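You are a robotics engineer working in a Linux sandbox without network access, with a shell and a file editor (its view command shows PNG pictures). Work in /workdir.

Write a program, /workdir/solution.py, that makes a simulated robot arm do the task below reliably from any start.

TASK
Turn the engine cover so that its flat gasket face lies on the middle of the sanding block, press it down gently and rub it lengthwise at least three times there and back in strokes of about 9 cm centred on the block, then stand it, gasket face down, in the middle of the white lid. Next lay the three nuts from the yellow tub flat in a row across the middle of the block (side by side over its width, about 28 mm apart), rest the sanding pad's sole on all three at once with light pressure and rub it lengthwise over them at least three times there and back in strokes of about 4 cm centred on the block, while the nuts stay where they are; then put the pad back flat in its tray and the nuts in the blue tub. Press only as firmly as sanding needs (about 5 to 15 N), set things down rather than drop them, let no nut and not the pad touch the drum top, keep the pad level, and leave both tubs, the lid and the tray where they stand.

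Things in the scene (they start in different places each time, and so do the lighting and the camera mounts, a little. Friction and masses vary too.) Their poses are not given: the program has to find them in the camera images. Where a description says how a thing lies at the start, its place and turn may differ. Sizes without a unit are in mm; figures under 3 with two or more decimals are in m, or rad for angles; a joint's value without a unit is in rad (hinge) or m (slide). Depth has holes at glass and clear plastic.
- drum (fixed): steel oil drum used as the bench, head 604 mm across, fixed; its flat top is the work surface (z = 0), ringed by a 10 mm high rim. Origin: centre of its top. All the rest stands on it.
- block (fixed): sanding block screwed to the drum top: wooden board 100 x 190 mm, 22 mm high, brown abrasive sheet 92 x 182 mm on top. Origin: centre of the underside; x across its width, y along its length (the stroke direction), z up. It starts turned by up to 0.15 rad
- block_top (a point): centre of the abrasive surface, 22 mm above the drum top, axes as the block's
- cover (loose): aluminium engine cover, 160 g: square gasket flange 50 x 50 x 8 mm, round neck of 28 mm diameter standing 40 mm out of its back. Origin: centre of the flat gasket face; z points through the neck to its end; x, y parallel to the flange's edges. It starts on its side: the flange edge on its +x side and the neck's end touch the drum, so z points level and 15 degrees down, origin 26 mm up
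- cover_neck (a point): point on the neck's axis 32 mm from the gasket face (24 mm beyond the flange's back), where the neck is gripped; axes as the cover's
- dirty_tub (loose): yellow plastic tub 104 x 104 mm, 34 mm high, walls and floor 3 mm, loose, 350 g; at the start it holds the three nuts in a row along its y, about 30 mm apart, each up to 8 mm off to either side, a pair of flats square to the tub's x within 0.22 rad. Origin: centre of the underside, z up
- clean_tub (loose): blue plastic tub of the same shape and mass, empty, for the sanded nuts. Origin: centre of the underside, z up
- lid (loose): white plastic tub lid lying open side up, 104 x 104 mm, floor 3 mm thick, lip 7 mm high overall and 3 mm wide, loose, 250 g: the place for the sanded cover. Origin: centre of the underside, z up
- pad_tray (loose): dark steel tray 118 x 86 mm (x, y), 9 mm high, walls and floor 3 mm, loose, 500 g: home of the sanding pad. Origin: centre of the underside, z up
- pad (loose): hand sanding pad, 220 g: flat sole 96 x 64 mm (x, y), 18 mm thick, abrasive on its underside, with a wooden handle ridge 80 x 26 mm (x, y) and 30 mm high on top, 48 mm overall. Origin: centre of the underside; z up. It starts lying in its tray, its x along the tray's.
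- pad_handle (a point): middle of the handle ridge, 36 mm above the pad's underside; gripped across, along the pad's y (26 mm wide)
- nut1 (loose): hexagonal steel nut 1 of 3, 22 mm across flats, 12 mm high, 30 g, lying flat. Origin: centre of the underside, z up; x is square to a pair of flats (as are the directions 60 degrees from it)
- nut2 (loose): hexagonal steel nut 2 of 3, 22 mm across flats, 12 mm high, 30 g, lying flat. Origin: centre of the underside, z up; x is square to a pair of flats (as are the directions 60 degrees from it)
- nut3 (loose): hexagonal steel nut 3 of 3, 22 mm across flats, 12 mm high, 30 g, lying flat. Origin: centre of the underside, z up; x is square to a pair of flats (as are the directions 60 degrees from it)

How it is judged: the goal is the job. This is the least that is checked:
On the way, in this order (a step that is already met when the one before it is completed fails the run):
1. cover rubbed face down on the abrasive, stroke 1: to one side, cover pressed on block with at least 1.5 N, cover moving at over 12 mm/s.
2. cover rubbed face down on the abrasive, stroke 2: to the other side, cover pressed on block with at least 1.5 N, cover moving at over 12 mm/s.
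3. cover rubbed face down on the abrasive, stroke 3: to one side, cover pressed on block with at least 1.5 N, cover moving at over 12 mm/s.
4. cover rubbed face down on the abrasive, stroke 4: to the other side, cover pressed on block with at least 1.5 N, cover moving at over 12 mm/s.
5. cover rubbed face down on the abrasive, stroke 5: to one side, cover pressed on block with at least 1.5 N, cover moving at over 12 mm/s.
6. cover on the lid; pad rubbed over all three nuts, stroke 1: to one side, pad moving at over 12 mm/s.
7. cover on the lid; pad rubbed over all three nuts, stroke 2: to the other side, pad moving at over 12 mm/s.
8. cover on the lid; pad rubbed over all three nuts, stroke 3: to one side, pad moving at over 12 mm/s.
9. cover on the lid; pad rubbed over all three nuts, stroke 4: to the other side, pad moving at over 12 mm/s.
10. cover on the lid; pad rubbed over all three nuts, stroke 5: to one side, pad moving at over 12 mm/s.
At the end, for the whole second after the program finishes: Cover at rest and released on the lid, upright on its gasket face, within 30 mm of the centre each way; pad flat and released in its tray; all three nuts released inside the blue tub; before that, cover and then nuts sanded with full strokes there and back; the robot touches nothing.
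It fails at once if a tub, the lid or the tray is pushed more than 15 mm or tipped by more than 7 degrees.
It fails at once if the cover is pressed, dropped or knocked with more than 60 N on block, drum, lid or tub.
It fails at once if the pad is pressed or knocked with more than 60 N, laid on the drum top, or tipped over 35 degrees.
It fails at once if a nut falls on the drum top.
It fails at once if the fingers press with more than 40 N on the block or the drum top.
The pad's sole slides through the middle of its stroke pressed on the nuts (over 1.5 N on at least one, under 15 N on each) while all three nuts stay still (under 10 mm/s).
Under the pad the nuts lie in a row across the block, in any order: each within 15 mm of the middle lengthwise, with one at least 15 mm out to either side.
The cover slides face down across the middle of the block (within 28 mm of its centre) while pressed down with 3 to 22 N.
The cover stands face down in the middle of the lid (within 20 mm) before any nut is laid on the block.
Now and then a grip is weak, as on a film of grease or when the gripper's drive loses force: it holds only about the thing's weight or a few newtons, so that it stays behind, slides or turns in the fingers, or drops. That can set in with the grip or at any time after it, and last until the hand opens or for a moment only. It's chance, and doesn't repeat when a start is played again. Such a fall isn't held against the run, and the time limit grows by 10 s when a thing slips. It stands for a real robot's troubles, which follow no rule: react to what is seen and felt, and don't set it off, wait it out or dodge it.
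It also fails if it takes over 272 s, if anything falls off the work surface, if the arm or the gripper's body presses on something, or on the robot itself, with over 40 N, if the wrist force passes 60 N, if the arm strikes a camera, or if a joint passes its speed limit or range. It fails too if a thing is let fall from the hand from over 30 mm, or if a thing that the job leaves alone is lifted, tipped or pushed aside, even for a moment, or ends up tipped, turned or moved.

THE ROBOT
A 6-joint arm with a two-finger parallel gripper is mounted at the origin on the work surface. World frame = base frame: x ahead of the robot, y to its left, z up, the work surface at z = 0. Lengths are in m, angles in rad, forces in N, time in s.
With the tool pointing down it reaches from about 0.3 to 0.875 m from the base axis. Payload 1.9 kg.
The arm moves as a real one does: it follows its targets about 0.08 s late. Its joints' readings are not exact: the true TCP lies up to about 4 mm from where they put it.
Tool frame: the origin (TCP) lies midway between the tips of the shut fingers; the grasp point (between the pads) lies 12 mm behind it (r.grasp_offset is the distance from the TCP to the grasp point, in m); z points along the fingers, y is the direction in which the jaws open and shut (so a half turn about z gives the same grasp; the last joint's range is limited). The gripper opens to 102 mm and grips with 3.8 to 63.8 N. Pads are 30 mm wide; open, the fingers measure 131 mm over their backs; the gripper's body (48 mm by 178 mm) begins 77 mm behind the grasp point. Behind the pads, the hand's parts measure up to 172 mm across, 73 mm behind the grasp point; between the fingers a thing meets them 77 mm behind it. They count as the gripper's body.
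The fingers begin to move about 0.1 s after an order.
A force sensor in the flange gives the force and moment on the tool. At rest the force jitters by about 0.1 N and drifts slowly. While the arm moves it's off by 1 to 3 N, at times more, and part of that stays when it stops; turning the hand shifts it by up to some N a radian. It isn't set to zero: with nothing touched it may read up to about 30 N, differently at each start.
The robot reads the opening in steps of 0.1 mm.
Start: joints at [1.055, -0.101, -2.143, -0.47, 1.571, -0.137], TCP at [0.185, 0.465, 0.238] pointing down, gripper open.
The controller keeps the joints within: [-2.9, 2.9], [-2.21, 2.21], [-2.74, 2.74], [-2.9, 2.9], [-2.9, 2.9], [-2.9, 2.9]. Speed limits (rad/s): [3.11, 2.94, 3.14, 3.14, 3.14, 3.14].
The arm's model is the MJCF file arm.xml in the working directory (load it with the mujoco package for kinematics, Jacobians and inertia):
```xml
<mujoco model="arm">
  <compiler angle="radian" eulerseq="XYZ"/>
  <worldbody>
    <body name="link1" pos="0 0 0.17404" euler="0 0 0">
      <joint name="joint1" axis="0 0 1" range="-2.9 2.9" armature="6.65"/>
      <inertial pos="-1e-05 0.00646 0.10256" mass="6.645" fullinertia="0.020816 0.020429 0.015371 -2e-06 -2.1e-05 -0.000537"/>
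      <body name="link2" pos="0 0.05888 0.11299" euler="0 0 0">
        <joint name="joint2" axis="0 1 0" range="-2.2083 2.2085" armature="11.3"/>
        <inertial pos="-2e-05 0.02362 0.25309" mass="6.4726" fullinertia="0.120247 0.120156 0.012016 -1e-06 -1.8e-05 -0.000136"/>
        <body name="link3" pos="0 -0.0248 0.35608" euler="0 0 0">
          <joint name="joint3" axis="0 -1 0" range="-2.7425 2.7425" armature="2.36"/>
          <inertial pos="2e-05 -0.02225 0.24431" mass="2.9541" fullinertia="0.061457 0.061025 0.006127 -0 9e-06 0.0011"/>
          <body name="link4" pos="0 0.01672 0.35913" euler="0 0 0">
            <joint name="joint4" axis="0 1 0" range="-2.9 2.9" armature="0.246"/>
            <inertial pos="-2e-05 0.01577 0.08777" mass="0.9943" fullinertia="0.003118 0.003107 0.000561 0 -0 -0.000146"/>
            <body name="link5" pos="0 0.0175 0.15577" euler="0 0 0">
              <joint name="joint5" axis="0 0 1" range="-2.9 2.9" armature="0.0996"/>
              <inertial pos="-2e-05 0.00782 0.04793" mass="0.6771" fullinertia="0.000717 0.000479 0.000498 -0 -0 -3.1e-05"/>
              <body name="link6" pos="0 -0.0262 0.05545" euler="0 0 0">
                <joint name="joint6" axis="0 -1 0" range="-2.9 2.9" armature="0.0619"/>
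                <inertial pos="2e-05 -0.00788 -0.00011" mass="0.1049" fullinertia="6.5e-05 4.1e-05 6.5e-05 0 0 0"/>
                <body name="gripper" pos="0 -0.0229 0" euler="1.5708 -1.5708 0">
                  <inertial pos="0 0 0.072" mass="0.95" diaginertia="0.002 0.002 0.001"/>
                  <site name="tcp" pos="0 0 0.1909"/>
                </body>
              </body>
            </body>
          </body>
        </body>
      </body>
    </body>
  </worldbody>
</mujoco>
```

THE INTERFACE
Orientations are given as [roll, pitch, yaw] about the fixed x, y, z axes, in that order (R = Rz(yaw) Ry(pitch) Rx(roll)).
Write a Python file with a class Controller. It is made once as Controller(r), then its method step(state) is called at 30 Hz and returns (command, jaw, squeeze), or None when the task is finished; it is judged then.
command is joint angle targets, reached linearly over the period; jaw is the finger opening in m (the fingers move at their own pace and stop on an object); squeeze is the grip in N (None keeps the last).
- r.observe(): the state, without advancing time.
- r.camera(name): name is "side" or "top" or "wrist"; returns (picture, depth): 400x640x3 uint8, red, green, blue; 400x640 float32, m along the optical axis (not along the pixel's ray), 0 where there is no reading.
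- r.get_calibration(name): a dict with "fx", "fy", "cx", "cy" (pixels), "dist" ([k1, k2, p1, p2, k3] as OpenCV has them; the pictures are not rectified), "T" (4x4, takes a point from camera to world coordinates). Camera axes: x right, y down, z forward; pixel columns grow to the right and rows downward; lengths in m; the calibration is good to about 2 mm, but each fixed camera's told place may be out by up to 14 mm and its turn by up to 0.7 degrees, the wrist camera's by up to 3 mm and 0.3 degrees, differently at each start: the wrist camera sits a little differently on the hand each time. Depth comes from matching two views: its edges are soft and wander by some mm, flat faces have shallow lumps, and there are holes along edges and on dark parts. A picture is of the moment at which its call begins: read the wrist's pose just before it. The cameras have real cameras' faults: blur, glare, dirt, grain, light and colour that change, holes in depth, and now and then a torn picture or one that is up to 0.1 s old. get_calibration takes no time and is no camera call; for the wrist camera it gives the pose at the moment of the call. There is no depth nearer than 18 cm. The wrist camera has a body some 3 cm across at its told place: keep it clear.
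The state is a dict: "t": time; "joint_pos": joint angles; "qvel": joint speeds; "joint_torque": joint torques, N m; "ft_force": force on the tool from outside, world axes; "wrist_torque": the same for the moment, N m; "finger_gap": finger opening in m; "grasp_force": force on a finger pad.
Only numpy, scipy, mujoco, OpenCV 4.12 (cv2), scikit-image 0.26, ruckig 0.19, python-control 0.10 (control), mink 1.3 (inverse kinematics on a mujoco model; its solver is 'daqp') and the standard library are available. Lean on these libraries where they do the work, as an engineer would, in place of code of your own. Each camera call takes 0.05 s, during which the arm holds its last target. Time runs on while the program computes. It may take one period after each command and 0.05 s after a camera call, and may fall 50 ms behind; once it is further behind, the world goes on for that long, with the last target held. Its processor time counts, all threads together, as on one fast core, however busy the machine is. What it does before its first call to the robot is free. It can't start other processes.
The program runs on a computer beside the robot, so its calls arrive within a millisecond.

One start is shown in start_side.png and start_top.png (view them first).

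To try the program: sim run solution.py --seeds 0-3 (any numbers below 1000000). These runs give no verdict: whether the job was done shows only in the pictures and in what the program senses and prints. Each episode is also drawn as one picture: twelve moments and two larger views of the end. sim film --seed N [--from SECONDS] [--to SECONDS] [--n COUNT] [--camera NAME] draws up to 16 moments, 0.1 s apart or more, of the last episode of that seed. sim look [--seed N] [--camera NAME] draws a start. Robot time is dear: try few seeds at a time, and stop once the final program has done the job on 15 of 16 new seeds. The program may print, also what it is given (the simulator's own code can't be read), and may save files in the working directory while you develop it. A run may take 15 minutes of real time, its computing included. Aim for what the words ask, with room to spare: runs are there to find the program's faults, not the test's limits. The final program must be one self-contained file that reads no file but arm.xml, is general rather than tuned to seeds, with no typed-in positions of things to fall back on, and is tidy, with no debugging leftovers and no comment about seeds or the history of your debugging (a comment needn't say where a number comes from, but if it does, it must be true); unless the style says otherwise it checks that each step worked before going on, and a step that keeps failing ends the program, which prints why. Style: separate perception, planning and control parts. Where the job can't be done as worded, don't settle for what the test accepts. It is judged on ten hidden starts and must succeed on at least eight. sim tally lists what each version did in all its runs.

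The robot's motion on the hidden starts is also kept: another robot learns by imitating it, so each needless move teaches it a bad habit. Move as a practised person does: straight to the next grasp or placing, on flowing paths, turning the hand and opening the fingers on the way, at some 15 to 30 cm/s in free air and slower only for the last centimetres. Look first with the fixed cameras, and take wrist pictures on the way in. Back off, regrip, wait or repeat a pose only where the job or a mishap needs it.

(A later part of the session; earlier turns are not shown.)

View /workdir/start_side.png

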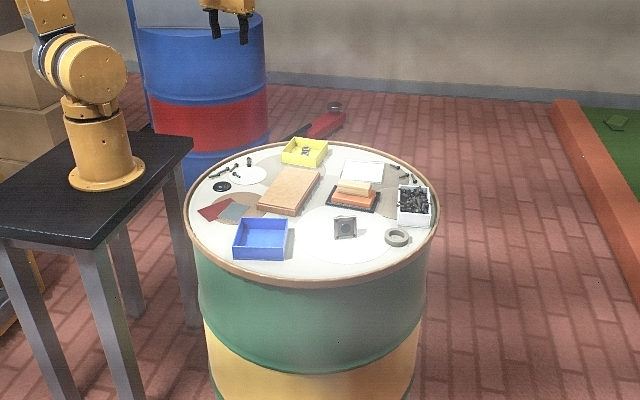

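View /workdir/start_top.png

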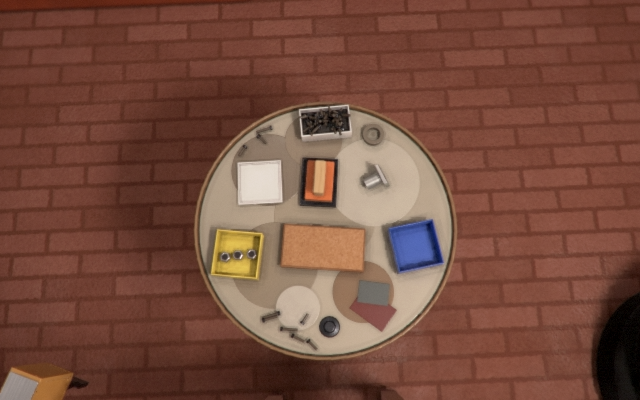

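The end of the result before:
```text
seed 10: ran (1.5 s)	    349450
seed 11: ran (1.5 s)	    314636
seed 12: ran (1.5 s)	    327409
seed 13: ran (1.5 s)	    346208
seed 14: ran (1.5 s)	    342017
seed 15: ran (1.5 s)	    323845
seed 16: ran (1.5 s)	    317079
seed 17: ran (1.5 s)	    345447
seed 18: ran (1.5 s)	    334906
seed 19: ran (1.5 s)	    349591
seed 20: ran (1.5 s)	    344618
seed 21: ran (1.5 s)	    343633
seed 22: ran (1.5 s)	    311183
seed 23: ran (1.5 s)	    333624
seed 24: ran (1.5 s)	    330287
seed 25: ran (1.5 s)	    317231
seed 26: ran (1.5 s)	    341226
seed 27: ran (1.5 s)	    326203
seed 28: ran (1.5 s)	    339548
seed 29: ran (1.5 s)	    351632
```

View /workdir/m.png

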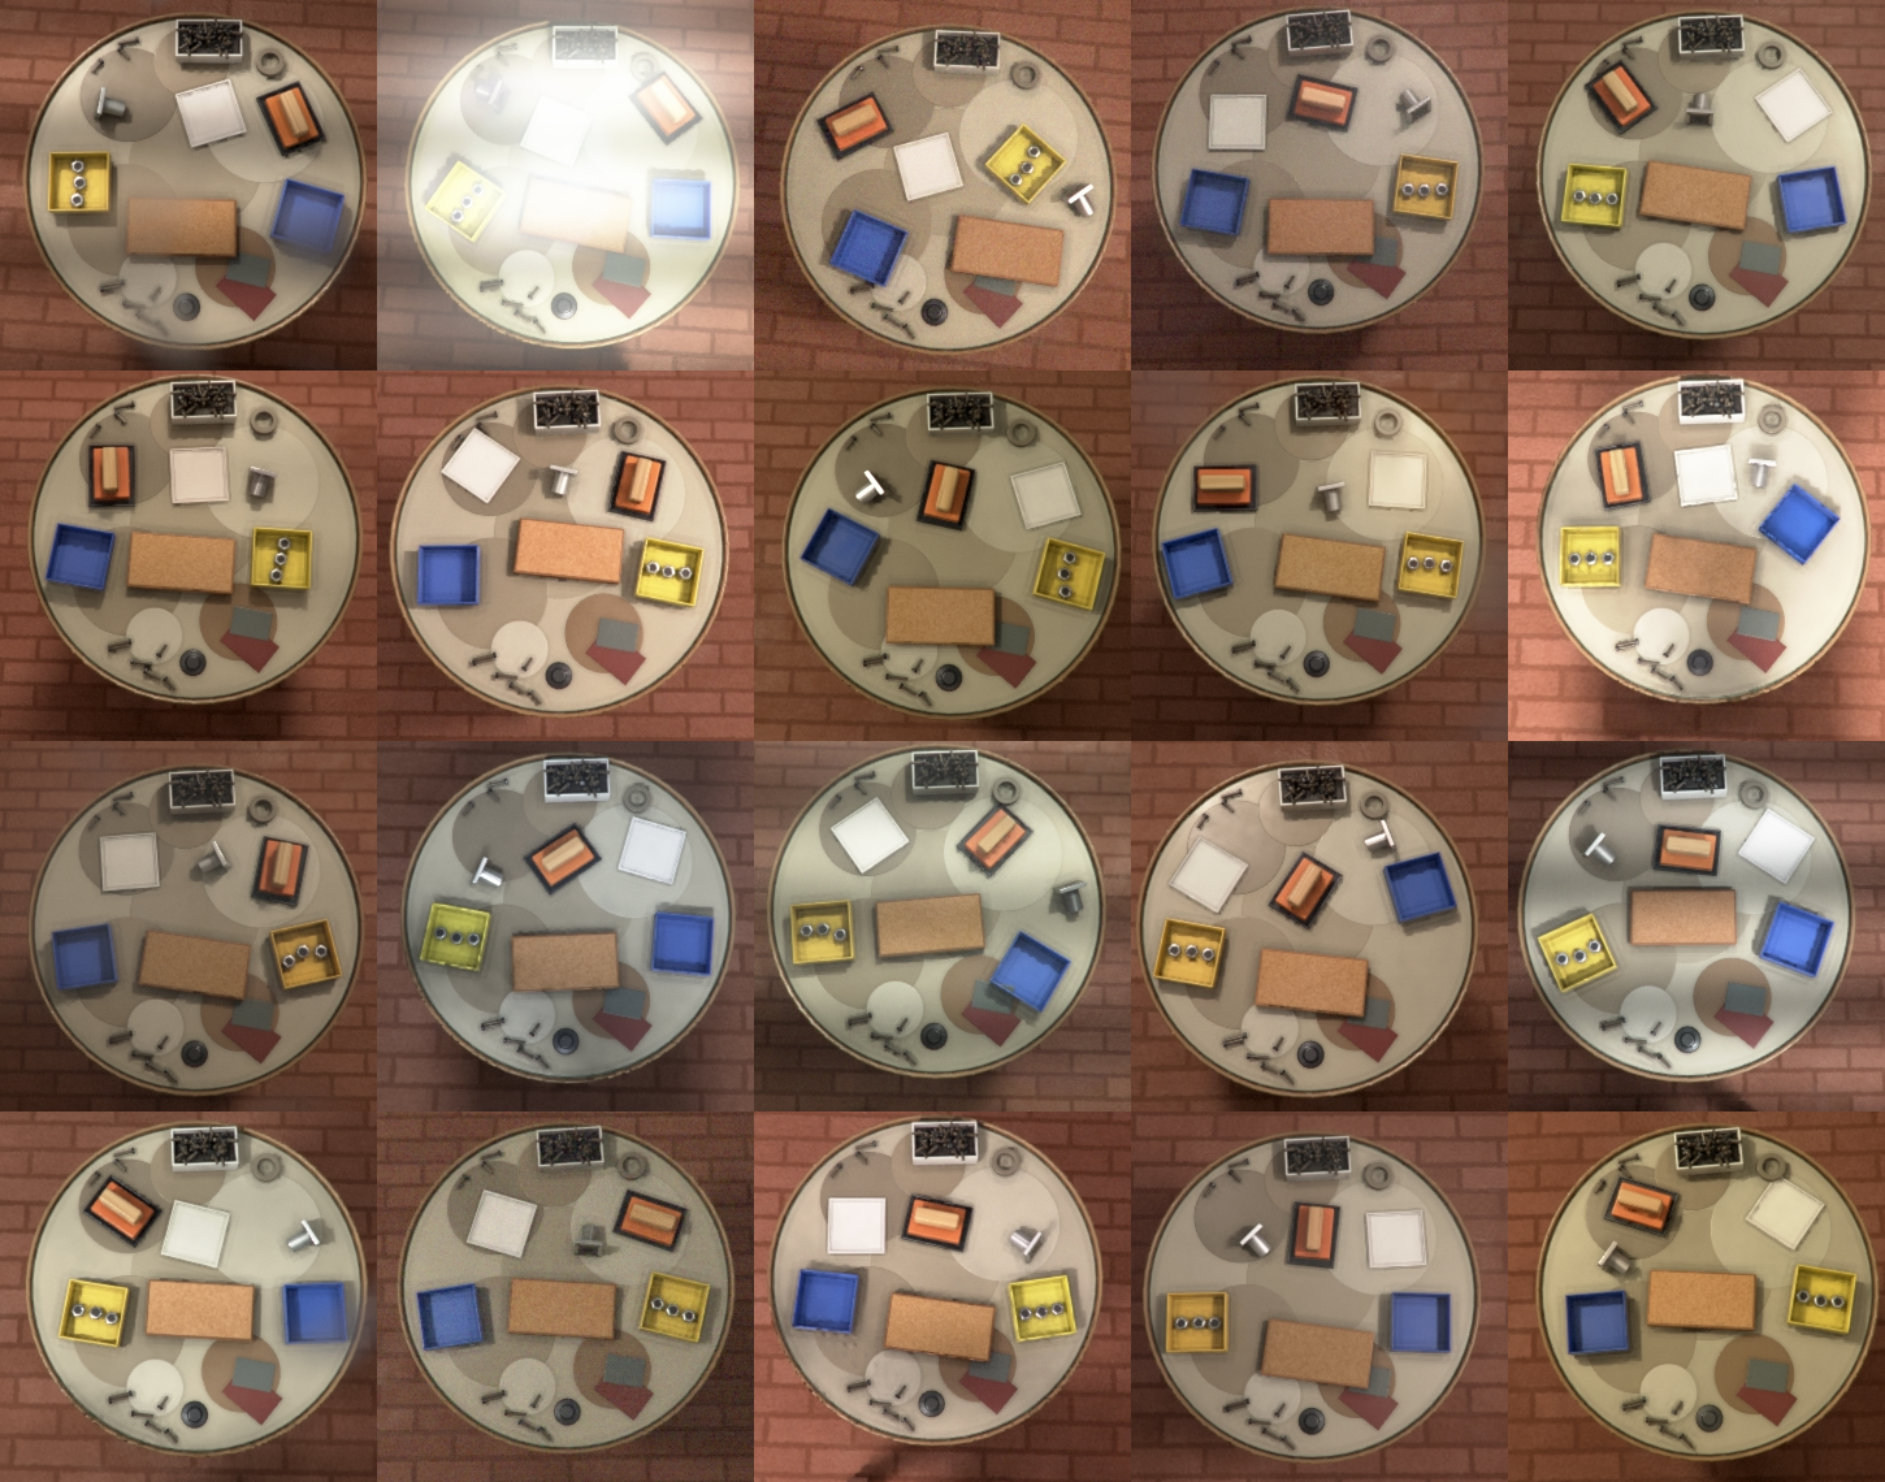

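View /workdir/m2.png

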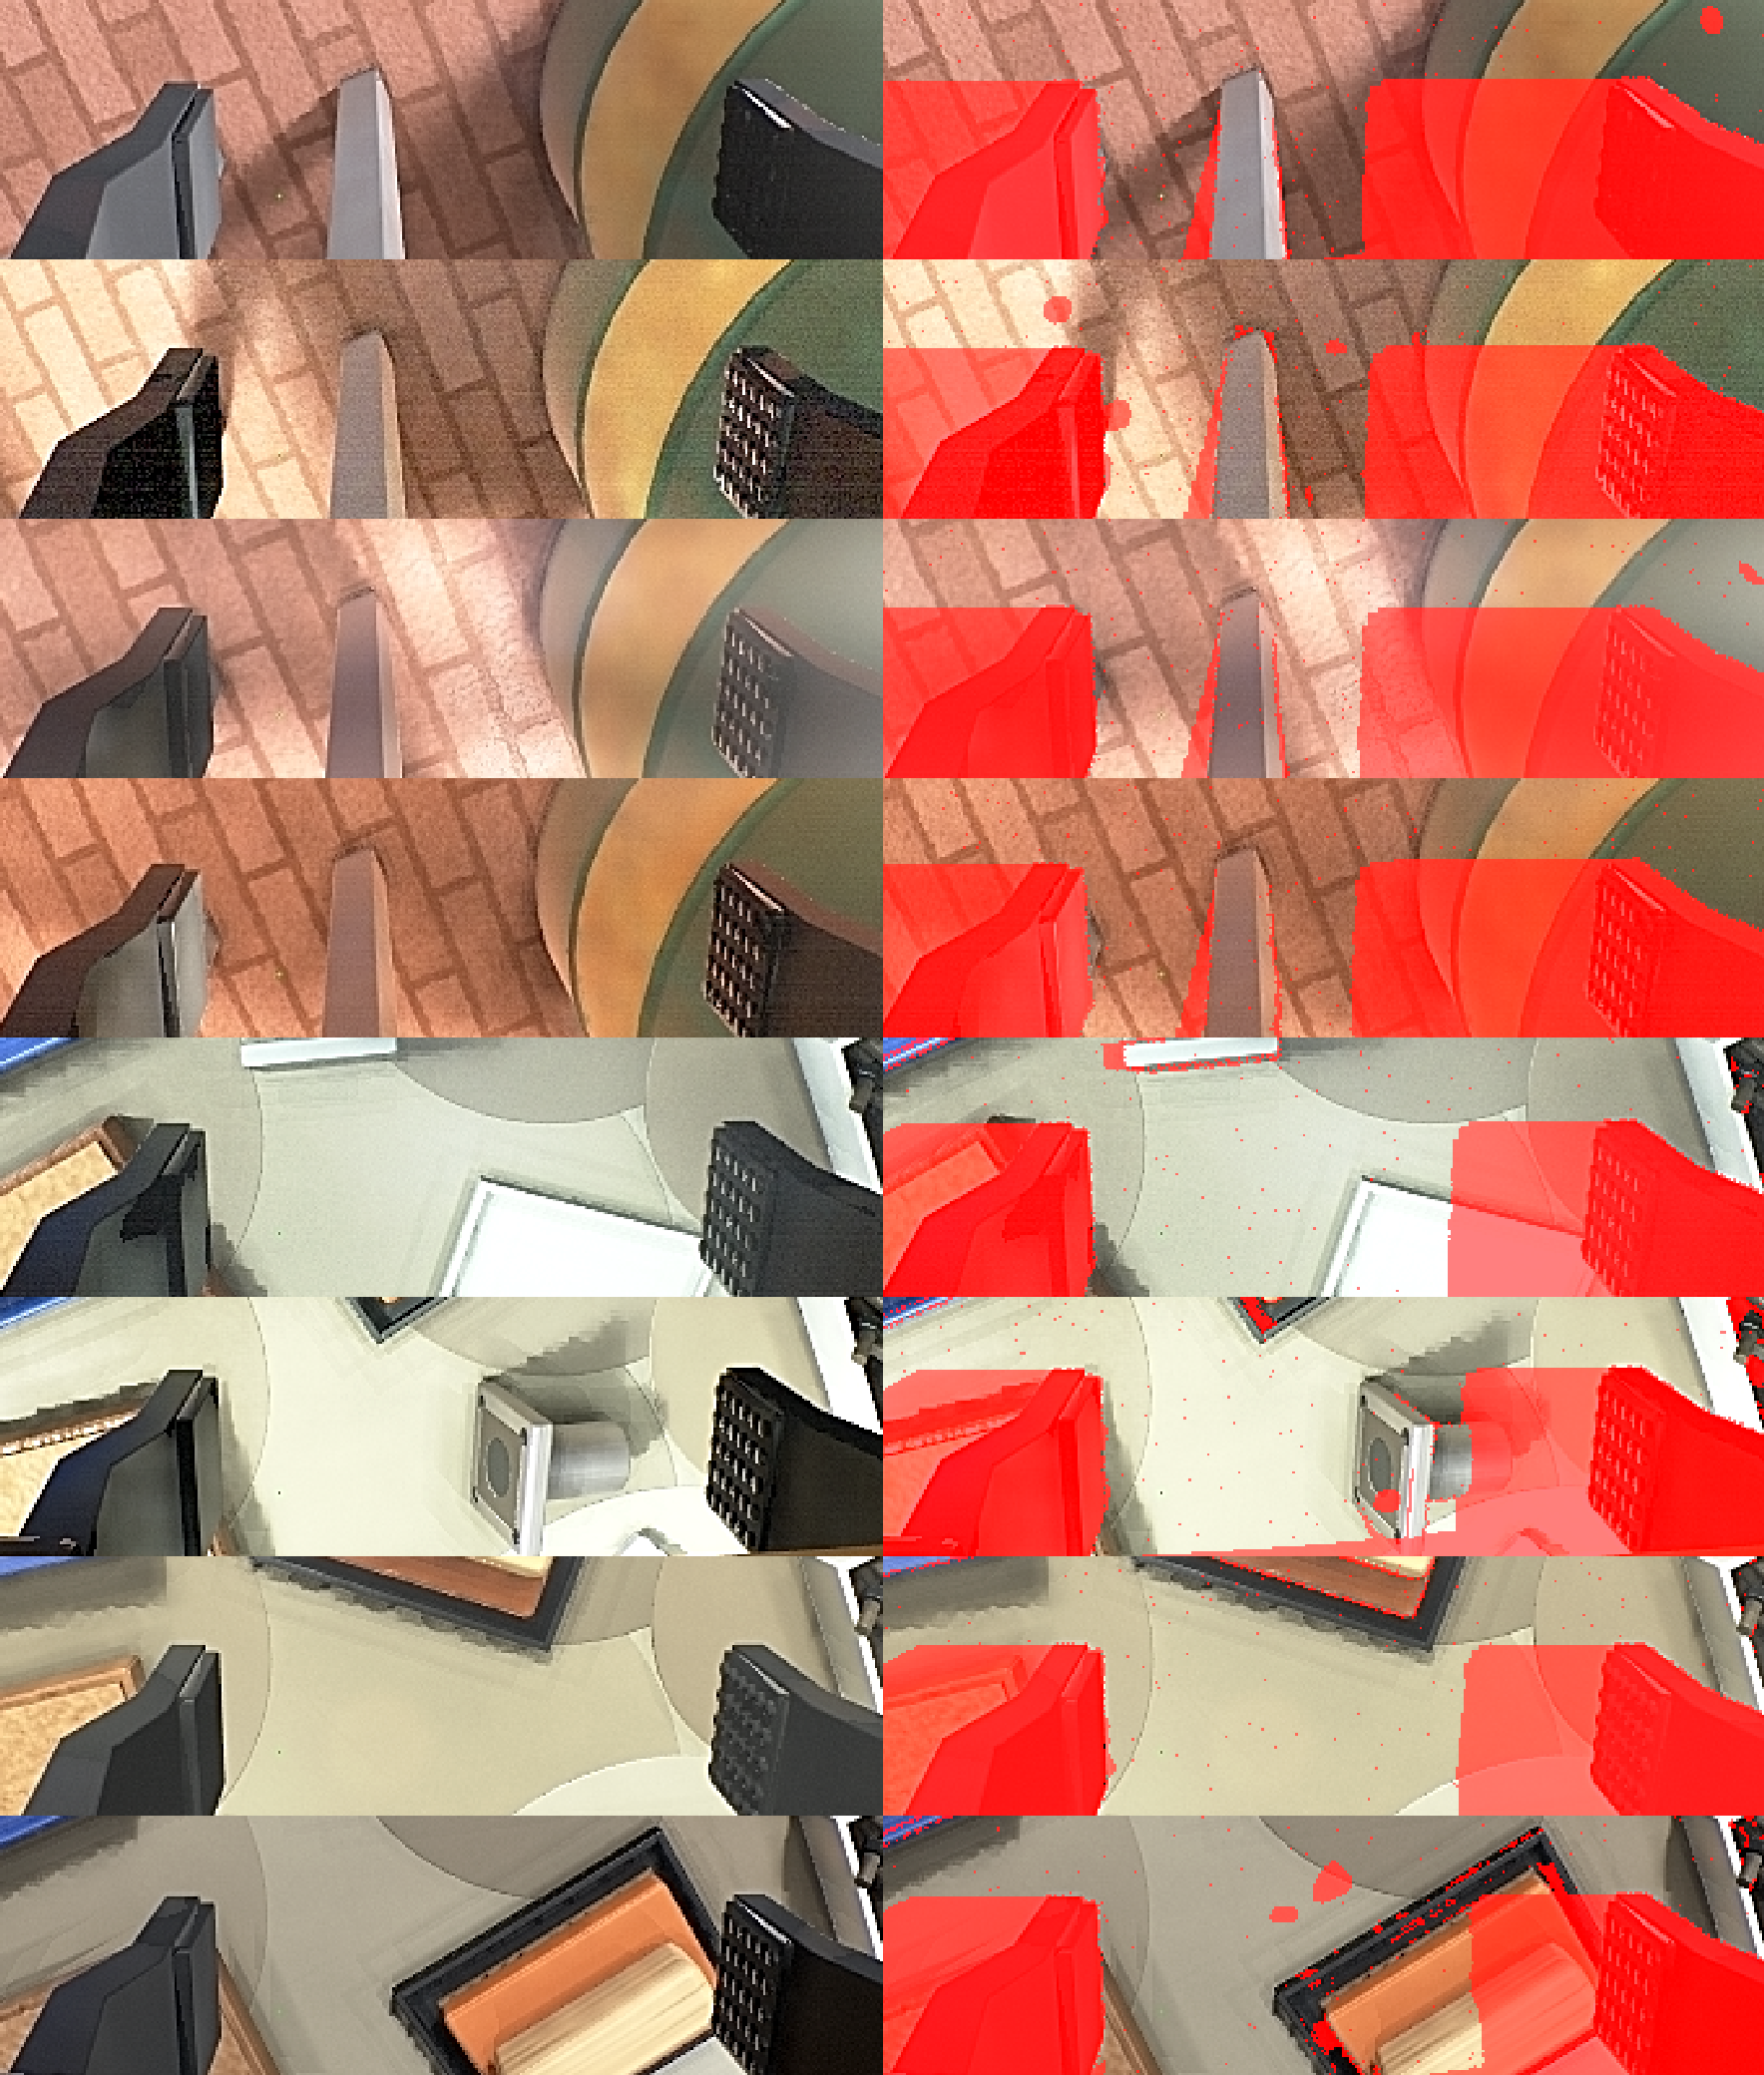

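```bash
cd /workdir; mkdir -p src; cat > src/a_head.py <<'E'
"""Sand an engine cover and three nuts on a sanding block.

Parts, in order: shapes of the things, perception, planning, control, and the job itself.
Lengths are in m, angles in rad, forces in N.
"""
import os
from collections import deque
from dataclasses import dataclass, replace

import cv2
import mujoco
import numpy as np
from scipy import ndimage
from scipy.optimize import least_squares
from scipy.spatial.transform import Rotation

cv2.setNumThreads(1)

DT = 1 / 30
UP = np.array([0.0, 0.0, 1.0])


class Failure(Exception):
    """The job cannot go on."""


class Mishap(Exception):
    """A step went wrong and may be tried again."""


def wrap(angle, period=2 * np.pi):
    return (angle + period / 2) % period - period / 2


def unit(v):
    return v / np.linalg.norm(v)


def turn(rotvec):
    return cv2.Rodrigues(np.asarray(rotvec, float))[0]


def rot_z(angle):
    return turn(angle * UP)


def heading(angle):
    return np.array([np.cos(angle), np.sin(angle), 0.0])


def azimuth(v):
    return np.arctan2(v[1], v[0])


# ======================================================================================
# Shapes: signed distance from points (n x 3, in the thing's own frame) to its surface
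# ======================================================================================

DRUM_RADIUS = 0.302
BLOCK_TOP = 0.022
FLOOR = 0.003                     # floor thickness of the tubs, the lid and the tray
NUT_WIDTH, NUT_HEIGHT = 0.022, 0.012
NECK_WIDTH, HANDLE_WIDTH, HANDLE_HEIGHT = 0.028, 0.026, 0.036


def _extrude(outline, z, z0, z1):
    cap = np.abs(z - (z0 + z1) / 2) - (z1 - z0) / 2
    return np.hypot(np.maximum(outline, 0), np.maximum(cap, 0)) + np.minimum(np.maximum(outline, cap), 0)


def _box(p, size_x, size_y, z0, z1):
    a, b = np.abs(p[:, 0]) - size_x / 2, np.abs(p[:, 1]) - size_y / 2
    outline = np.hypot(np.maximum(a, 0), np.maximum(b, 0)) + np.minimum(np.maximum(a, b), 0)
    return _extrude(outline, p[:, 2], z0, z1)


def _vessel(p, size_x, size_y, height):
    return np.maximum(_box(p, size_x, size_y, 0, height), -_box(p, size_x - 0.006, size_y - 0.006, FLOOR, 1))


def _nut(p):
    x, y = np.abs(p[:, 0]), np.abs(p[:, 1])
    return _extrude(np.maximum(x, 0.5 * x + 0.866 * y) - NUT_WIDTH / 2, p[:, 2], 0, NUT_HEIGHT)


def _cover(p):
    neck = _extrude(np.hypot(p[:, 0], p[:, 1]) - NECK_WIDTH / 2, p[:, 2], 0.004, 0.048)
    return np.minimum(_box(p, 0.05, 0.05, 0, 0.008), neck)


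def _pad(p):
    return np.minimum(_box(p, 0.096, 0.064, 0, 0.018), _box(p, 0.08, HANDLE_WIDTH, 0.009, 0.048))


@dataclass(frozen=True)
class Shape:
    distance: callable
    size: tuple                   # of the bounding box, which stands on the origin
    period: float                 # smallest turn about z that leaves it looking the same


BLOCK = Shape(lambda p: _box(p, 0.1, 0.19, 0, BLOCK_TOP), (0.1, 0.19, BLOCK_TOP), np.pi)
TUB = Shape(lambda p: _vessel(p, 0.104, 0.104, 0.034), (0.104, 0.104, 0.034), np.pi / 2)
LID = Shape(lambda p: _vessel(p, 0.104, 0.104, 0.007), (0.104, 0.104, 0.007), np.pi / 2)
TRAY = Shape(lambda p: _vessel(p, 0.118, 0.086, 0.009), (0.118, 0.086, 0.009), np.pi)
PAD = Shape(_pad, (0.096, 0.064, 0.048), np.pi)
COVER = Shape(_cover, (0.05, 0.05, 0.048), np.pi / 2)
NUT = Shape(_nut, (NUT_WIDTH, 0.0254, NUT_HEIGHT), np.pi / 3)


@dataclass(frozen=True, eq=False)
class Thing:
    """A shape at a place."""
    shape: Shape
    pos: np.ndarray
    rot: np.ndarray

    def to_local(self, points):
        return (points - self.pos) @ self.rot

    def to_world(self, points):
        return np.asarray(points) @ self.rot.T + self.pos

    def distance(self, points):
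        return self.shape.distance(self.to_local(points))

    def covers(self, points, margin=0.0):
        """Which points lie over the thing's footprint."""
        local = np.abs(self.to_local(np.atleast_2d(points)))
        return np.all(local[:, :2] < np.array(self.shape.size[:2]) / 2 + margin, axis=1)

    def shifted(self, step):
        return replace(self, pos=self.pos + step)

    @property
    def yaw(self):
        return azimuth(self.rot[:, 0])

    @property
    def tilt(self):
        return np.arccos(np.clip(self.rot[2, 2], -1, 1))

    @property
    def centre(self):
        return self.to_world([0, 0, self.shape.size[2] / 2])

    @property
    def radius(self):
        return np.linalg.norm(self.shape.size) / 2


def standing(shape, place, yaw, z=0.0):
    return Thing(shape, np.array([place[0], place[1], z]), rot_z(yaw))


def lying_cover(place, yaw, z=0.0):
    """The cover on its side, centred over `place`, its neck pointing along `yaw`."""
    pos = np.array([place[0], place[1], z + 0.026]) - 0.023 * heading(yaw)
    return Thing(COVER, pos, rot_z(yaw) @ turn([0, np.radians(105), 0]))


E
cat > src/b_perc.py <<'E'
# ======================================================================================
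# Perception
# ======================================================================================

@dataclass
class View:
    """Points seen by a camera, in the world frame, levelled on the drum top."""
    points: np.ndarray
    colours: np.ndarray
    lift: float = 0.0             # height at which the drum top appeared before levelling

    def near(self, centre, radius):
        offset = self.points[:, :2] - centre[:2]
        return self.points[np.einsum("ij,ij->i", offset, offset) < radius ** 2]


class Lens:
    """Turns one camera's depth pictures into points."""

    def __init__(self, calibration):
        c = calibration
        self.matrix = np.array([[c["fx"], 0, c["cx"]], [0, c["fy"], c["cy"]], [0, 0, 1]])
        self.dist = np.asarray(c["dist"], float)
        rays = cv2.initInverseRectificationMap(self.matrix, self.dist, np.eye(3), np.eye(3), (640, 400), cv2.CV_32FC1)
        self.rays = np.dstack([*rays, np.ones((400, 640), np.float32)])

    def project(self, points):
        """Pixels (column, row) of points given in the camera's frame."""
        return cv2.projectPoints(np.asarray(points, float), np.zeros(3), np.zeros(3), self.matrix, self.dist)[0][:, 0]

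    def view(self, picture, depth, pose, max_step=None):
        """Points near the work surface; pixels on depth steps over `max_step` are left out."""
        good = depth > 0
        if max_step:
            kernel = np.ones((3, 3), np.uint8)
            good &= cv2.dilate(depth, kernel) - cv2.erode(np.where(good, depth, np.float32(9)), kernel) < max_step
        points = cv2.transform(self.rays * depth[..., None], pose[:3])
        good &= (points[..., 2] > -0.04) & (points[..., 2] < 0.1)
        index = np.flatnonzero(good)
        return View(points.reshape(-1, 3).take(index, 0), picture.reshape(-1, 3).take(index, 0))


def level(view, eye, sample, bands):
    """Turn the view about the camera and shift it so that the plane through most of `sample` is z = 0."""
    if len(sample) < 200:
        raise Mishap("the picture shows too little of the drum top")
    middle = sample.mean(axis=0)
    design = np.c_[sample[:, :2] - middle[:2], np.ones(len(sample))]
    counts, edges = np.histogram(sample[:, 2], np.arange(-0.03, 0.03, 0.001))
    plane = np.array([0, 0, edges[np.argmax(ndimage.gaussian_filter1d(counts * 1.0, 1.5))]])
    for band in bands:
        inside = np.abs(sample[:, 2] - design @ plane) < band
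        plane = np.linalg.lstsq(design[inside], sample[inside, 2], rcond=None)[0]
    rot = turn([-plane[1], plane[0], 0])
    lift = (rot @ ([middle[0], middle[1], plane[2]] - eye) + eye)[2]
    shift = eye - rot @ eye - lift * UP
    return View(view.points @ rot.T.astype(np.float32) + shift.astype(np.float32), view.colours, lift)


class Grid:
    """A square map of the work surface, indexed [x, y]."""

    def __init__(self, centre, half, cell):
        self.cell, self.count = cell, 2 * int(half / cell) + 1
        self.origin = np.asarray(centre[:2]) - cell * (self.count // 2)

    def index(self, points):
        return np.clip(np.rint((points[:, :2] - self.origin) / self.cell).astype(int), 0, self.count - 1).T

    def place(self, index):
        return np.r_[self.origin + np.asarray(index) * self.cell, 0.0]

    def points(self):
        xy = np.indices((self.count, self.count)).reshape(2, -1).T * self.cell + self.origin
        return np.c_[xy, np.zeros(len(xy))]

    def average(self, points, values, blur=0.6):
        """Mean of `values` in each cell; gaps take the value of their surroundings."""
        i, j = self.index(points)
        total, count = (np.bincount(i * self.count + j, w, self.count ** 2).reshape(self.count, -1).astype(np.float32)
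                        for w in (values, None))

        def spread(image):
            return cv2.GaussianBlur(image, (0, 0), blur) + 0.01 * cv2.GaussianBlur(image, (0, 0), 3)
        return spread(total) / (spread(count) + 1e-9)


def fit(thing, view, noise, support=0.0, others=(), free=False, samples=500):
    """Refine a thing's place and turn (all six freedoms if `free`) on the points around it.

    Returns the thing and its misfit: the share of the points on or in it that the model does not explain.
    """
    points = view.near(thing.centre, thing.radius + 0.008)
    points = points[np.abs(thing.distance(points)) < 0.009]
    points = points[::max(1, len(points) // (3 * samples))]
    for other in others:
        points = points[other.distance(points) > np.minimum(thing.distance(points), 2.5 * noise)]
    if np.count_nonzero(points[:, 2] > support + 0.002) < 25:
        return thing, 1.0
    points = points[::max(1, len(points) // samples)].astype(float)
    above = points[:, 2] - support
    pivot = thing.centre

    def moved(x):
        rot = turn(np.r_[x[4:], x[2]] / thing.radius) if free else rot_z(x[2] / thing.radius)
        return Thing(thing.shape, rot @ (thing.pos - pivot) + pivot + [x[0], x[1], x[3] if free else 0], rot @ thing.rot)

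    def residuals(x):
        return np.minimum(moved(x * 1e-3).distance(points), above) / noise

    result = least_squares(residuals, np.full(6 if free else 3, 0.5), loss="cauchy", x_scale=4.0, xtol=0.02, ftol=1e-3, max_nfev=14)
    found = moved(result.x * 1e-3)
    return found, float(np.mean(np.abs(result.fun) > 2.5))


class Finder:
    """Finds a thing anywhere in a height map by matching turned templates of it."""
    CELL = 0.003

    def __init__(self, build, period, steps):
        self.build = build
        self.yaws = np.arange(steps) * period / steps
        radius = max(part.radius for part in build((0, 0), 0.0))
        grid = Grid((0, 0), radius + 0.012, self.CELL)
        self.templates, self.masks = [], []
        for yaw in self.yaws:
            height = np.zeros(grid.count ** 2, np.float32)
            for z in np.arange(0.001, 0.056, 0.001):
                points = grid.points() + z * UP
                height[np.min([part.distance(points) for part in build((0, 0), yaw)], axis=0) < 0.0004] = z
            height = height.reshape(grid.count, -1)
            self.masks.append(np.float32(ndimage.distance_transform_edt(height == 0) < 3.5))
            self.templates.append(cv2.GaussianBlur(height, (0, 0), 0.9))

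    def misfits(self, height):
        """Mean squared difference for each turn and cell."""
        edge = len(self.masks[0]) // 2
        padded = np.pad(height, edge)
        return np.array([(cv2.matchTemplate(padded ** 2, mask, cv2.TM_CCORR)
                          - 2 * cv2.matchTemplate(padded, template * mask, cv2.TM_CCORR)
                          + np.sum(template ** 2 * mask)) / mask.sum()
                         for template, mask in zip(self.templates, self.masks)])

    def contrasts(self, image):
        """Mean under the thing less the mean just around it, for each turn and cell."""
        padded = np.pad(image, len(self.masks[0]) // 2, mode="edge")
        maps = []
        for template, mask in zip(self.templates, self.masks):
            inside = np.float32(template > 0.3 * template.max())
            border = inside * (ndimage.distance_transform_edt(inside) < 6)
            around = mask * (1 - inside)
            maps.append(cv2.matchTemplate(padded, border / border.sum() - around / around.sum(), cv2.TM_CCORR))
        return np.array(maps)

    def best(self, costs, grid, allowed):
        costs = np.where(allowed, costs, np.inf)
        k, i, j = np.unravel_index(np.argmin(costs), costs.shape)
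        return self.build(grid.place((i, j)), self.yaws[k]), costs[k, i, j]


class Survey:
    """Finds everything on the drum in a picture of the top camera."""

    def __init__(self):
        self.block = Finder(lambda at, yaw: [standing(BLOCK, at, yaw + np.pi / 30 * -1.5)], np.pi / 7.5, 4)
        self.tub = Finder(lambda at, yaw: [standing(TUB, at, yaw)], np.pi / 2, 12)
        self.lid = Finder(lambda at, yaw: [standing(LID, at, yaw)], np.pi / 2, 12)
        self.pad = Finder(lambda at, yaw: [standing(PAD, at, yaw, FLOOR), standing(TRAY, at, yaw)], np.pi, 16)
        self.cover = Finder(lambda at, yaw: [lying_cover(at, yaw)], 2 * np.pi, 24)

    @staticmethod
    def drum_centre(view):
        grid = Grid(np.median(view.points, axis=0), 0.8, 0.005)
        seen = np.zeros((grid.count, grid.count), np.uint8)
        seen[tuple(grid.index(view.points))] = 1
        seen = cv2.morphologyEx(seen, cv2.MORPH_CLOSE, np.ones((3, 3), np.uint8))
        inset = ndimage.distance_transform_edt(ndimage.binary_fill_holes(seen))
        return grid.place(np.unravel_index(np.argmax(inset), inset.shape))

    def __call__(self, view, eye):
        centre = self.drum_centre(view)
        view = level(view, eye, view.near(centre, DRUM_RADIUS - 0.02)[::5], (0.009, 0.006, 0.005, 0.004))
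        centre = self.drum_centre(view)
        grid = Grid(centre, DRUM_RADIUS + 0.015, Finder.CELL)
        cells = grid.points()
        height = grid.average(view.points, view.points[:, 2])
        red, green, blue = (grid.average(view.points, view.colours[:, k]) for k in range(3))
        free = np.linalg.norm(cells - centre, axis=1) < DRUM_RADIUS - 0.025
        found = {}

        def take(name, finder, costs, limit):
            (thing, *rest), cost = finder.best(costs, grid, free.reshape(height.shape))
            if cost > limit:
                raise Mishap(f"the top camera does not show the {name}")
            found[name] = thing
            self.dbg[name] = cost
            free[thing.distance(cells + thing.centre[2] * UP) < 0.02] = False
            free[thing.covers(cells, 0.02) & (thing.shape is not COVER)] = False
        self.dbg = {}
        take("block", self.block, self.block.misfits(height), 0.008 ** 2)
        tubs = self.tub.misfits(height)
        take("yellow", self.tub, tubs, 0.009 ** 2)
        take("blue", self.tub, tubs, 0.009 ** 2)
        blueness = [np.mean((blue - red).ravel()[found[name].covers(cells)]) for name in ("yellow", "blue")]
        if blueness[0] > blueness[1]:
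            found["yellow"], found["blue"] = found["blue"], found["yellow"]
        take("pad", self.pad, self.pad.misfits(height), 0.01 ** 2)
        take("cover", self.cover, self.cover.misfits(height), 0.012 ** 2)
        for name in found:
            found[name] = fit(found[name], view, 0.003, FLOOR * (name == "pad"))[0]
        found["tray"] = standing(TRAY, found["pad"].pos, found["pad"].yaw)

        # The lid is hardly higher than the depth's noise: its whiteness counts as well.
        taken = np.any([thing.distance(cells + 0.004 * UP) < 0.008 for thing in found.values()], axis=0).reshape(height.shape)
        low = np.where(taken, 0, np.clip(height, -0.004, 0.007)).astype(np.float32)
        white = np.log(np.minimum(np.minimum(red, green), blue) + 10)
        white = np.maximum(white, np.median(white[free.reshape(height.shape)]))
        crowding = cv2.blur(np.float32(taken | (height > 0.012)), (27, 27))
        self.c = self.lid.contrasts(low) / 0.003, self.lid.contrasts(white) / 0.3
        take("lid", self.lid, 20 * crowding - self.c[0] - self.c[1], -0.4)
        self.crowd = crowding
        self.view = view
        return centre, grid, height, found
E
cat > t1.py <<'E'
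exec(open('src/a_head.py').read()+open('src/b_perc.py').read())
import pickle,glob,time
np.set_printoptions(precision=3,suppress=True,linewidth=160)
t=time.time();S=Survey();print(time.time()-t)
ims=[]
for f in sorted(glob.glob('data/top*')):
    sh=pickle.load(open(f,'rb')); t=time.process_time()
    L=Lens(sh[0]['c']); T=sh[0]['c']['T']; t1=time.process_time()
    vs=[L.view(s['im'],s['de'],T) for s in sh[:2]]
    v=View(np.vstack([a.points for a in vs]),np.vstack([a.colours for a in vs]))
    c,g,h,found=S(v,T[:3,3])
    i,j=g.index(found['lid'].pos[None]); 
    a=S.c[0].max(0)-20*S.crowd; far=np.linalg.norm(g.points()-found['lid'].pos,axis=1).reshape(h.shape)>.04; far&=np.linalg.norm(g.points()-c,axis=1).reshape(h.shape)<.277
    print(f,round(t1-t,2),round(time.process_time()-t1,2),c,{k:round(float(np.sqrt(v)*1e3),1) for k,v in S.dbg.items() if v>0},'lid',S.c[0][:,i,j].max().round(2),S.c[1][:,i,j].max().round(2),'else',a[far].max().round(2),((S.c[0]+S.c[1]).max(0)-20*S.crowd)[far].max().round(2))
    im=cv2.applyColorMap(np.uint8(np.clip((h+.005)/.055,0,1)*255),cv2.COLORMAP_TURBO); im=cv2.resize(im,None,fx=2,fy=2)
    for n,th in found.items():
        sx,sy,sz=th.shape.size
        P=th.to_world([[a*sx/2,b*sy/2,0] for a,b in [(1,1),(1,-1),(-1,-1),(-1,1)]]) if n!='cover' else th.to_world([[0,-.025,0],[0,.025,0],[0,0,0],[0,0,.048],[0,0,0]])
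        cv2.polylines(im,[np.int32(((P[:,:2]-g.origin)/g.cell*2+.5)[:,::-1])],True,{'yellow':(0,255,255),'blue':(255,0,0)}.get(n,(255,255,255)),1)
    ims.append(im[::-1,::-1])
cv2.imwrite('m.png',np.vstack([np.hstack(ims[i:i+5]) for i in range(0,20,5)]))
E
OMP_NUM_THREADS=1 OPENBLAS_NUM_THREADS=1 python t1.py
```

View /workdir/m.png

```text
0.6939365863800049
data/top_311183.pkl 0.04 0.2 [ 0.54  -0.006  0.   ] {'block': 2.2, 'yellow': 3.3, 'blue': 4.6, 'pad': 2.9, 'cover': 6.3} lid 0.63 0.88 else 0.52 0.58
data/top_314636.pkl 0.04 0.19 [0.542 0.002 0.   ] {'block': 2.7, 'yellow': 3.2, 'blue': 4.2, 'pad': 4.1, 'cover': 5.3} lid 0.57 0.12 else 0.55 0.56
data/top_317079.pkl 0.04 0.18 [ 0.547 -0.008  0.   ] {'block': 2.5, 'yellow': 3.0, 'blue': 4.4, 'pad': 2.8, 'cover': 5.4} lid 0.68 1.1 else 0.4 0.73
data/top_317231.pkl 0.04 0.19 [0.546 0.002 0.   ] {'block': 2.6, 'yellow': 4.1, 'blue': 4.5, 'pad': 3.8, 'cover': 4.7} lid 0.79 0.6 else 0.67 0.65
data/top_323845.pkl 0.04 0.19 [0.557 0.003 0.   ] {'block': 2.7, 'yellow': 3.6, 'blue': 4.8, 'pad': 3.4, 'cover': 5.2} lid 0.71 0.62 else 0.59 0.72
data/top_326203.pkl 0.04 0.19 [0.559 0.005 0.   ] {'block': 3.2, 'yellow': 3.3, 'blue': 4.6, 'pad': 3.1, 'cover': 6.0} lid 0.51 0.72 else 0.63 0.61
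data/top_327409.pkl 0.04 0.2 [ 0.548 -0.001  0.   ] {'block': 3.2, 'yellow': 3.7, 'blue': 4.5, 'pad': 2.6, 'cover': 7.3} lid 0.5 0.95 else 0.62 0.74
data/top_330287.pkl 0.04 0.21 [0.543 0.015 0.   ] {'block': 3.1, 'yellow': 3.4, 'blue': 3.7, 'pad': 2.6, 'cover': 6.1} lid 0.66 0.83 else 0.53 0.6
data/top_333624.pkl 0.04 0.19 [ 0.554 -0.011  0.   ] {'block': 2.6, 'yellow': 3.2, 'blue': 4.2, 'pad': 3.3, 'cover': 6.1} lid 0.74 0.46 else 0.66 0.69
data/top_334906.pkl 0.04 0.2 [ 0.553 -0.001  0.   ] {'block': 2.6, 'yellow': 3.5, 'blue': 4.3, 'pad': 2.8, 'cover': 8.9} lid 0.71 0.64 else 0.69 0.73
data/top_339548.pkl 0.04 0.19 [0.545 0.011 0.   ] {'block': 2.9, 'yellow': 3.5, 'blue': 3.8, 'pad': 2.7, 'cover': 5.3} lid 0.72 0.75 else 0.54 0.61
data/top_341226.pkl 0.04 0.19 [ 0.541 -0.004  0.   ] {'block': 2.6, 'yellow': 3.5, 'blue': 4.5, 'pad': 2.6, 'cover': 6.2} lid 0.67 0.65 else 0.75 0.78
data/top_342017.pkl 0.04 0.19 [0.548 0.01  0.   ] {'block': 3.1, 'yellow': 3.3, 'blue': 4.1, 'pad': 3.2, 'cover': 5.3} lid 0.58 1.14 else 0.7 0.74
data/top_343633.pkl 0.04 0.19 [ 0.551 -0.002  0.   ] {'block': 2.7, 'yellow': 3.9, 'blue': 4.5, 'pad': 2.6, 'cover': 6.8} lid 0.76 0.72 else 0.55 0.65
data/top_344618.pkl 0.04 0.19 [0.553 0.003 0.   ] {'block': 3.1, 'yellow': 3.6, 'blue': 4.6, 'pad': 3.6, 'cover': 7.7} lid 0.78 0.63 else 0.59 0.67
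data/top_345447.pkl 0.04 0.18 [0.543 0.003 0.   ] {'block': 2.6, 'yellow': 3.9, 'blue': 4.0, 'pad': 2.8, 'cover': 6.9} lid 0.7 0.71 else 0.54 0.68
data/top_346208.pkl 0.04 0.18 [0.551 0.001 0.   ] {'block': 2.9, 'yellow': 3.1, 'blue': 3.9, 'pad': 3.3, 'cover': 5.9} lid 0.66 1.06 else 0.55 0.69
data/top_349450.pkl 0.04 0.19 [ 0.551 -0.012  0.   ] {'block': 3.4, 'yellow': 3.6, 'blue': 4.3, 'pad': 2.6, 'cover': 4.3} lid 0.76 0.97 else 0.66 0.66
data/top_349591.pkl 0.04 0.19 [0.559 0.005 0.   ] {'block': 2.8, 'yellow': 3.3, 'blue': 4.1, 'pad': 3.4, 'cover': 6.4} lid 0.74 0.58 else 0.64 0.67
data/top_351632.pkl 0.04 0.19 [0.555 0.001 0.   ] {'block': 3.0, 'yellow': 3.8, 'blue': 4.0, 'pad': 3.2, 'cover': 7.8} lid 0.55 0.78 else 0.68 0.72
```

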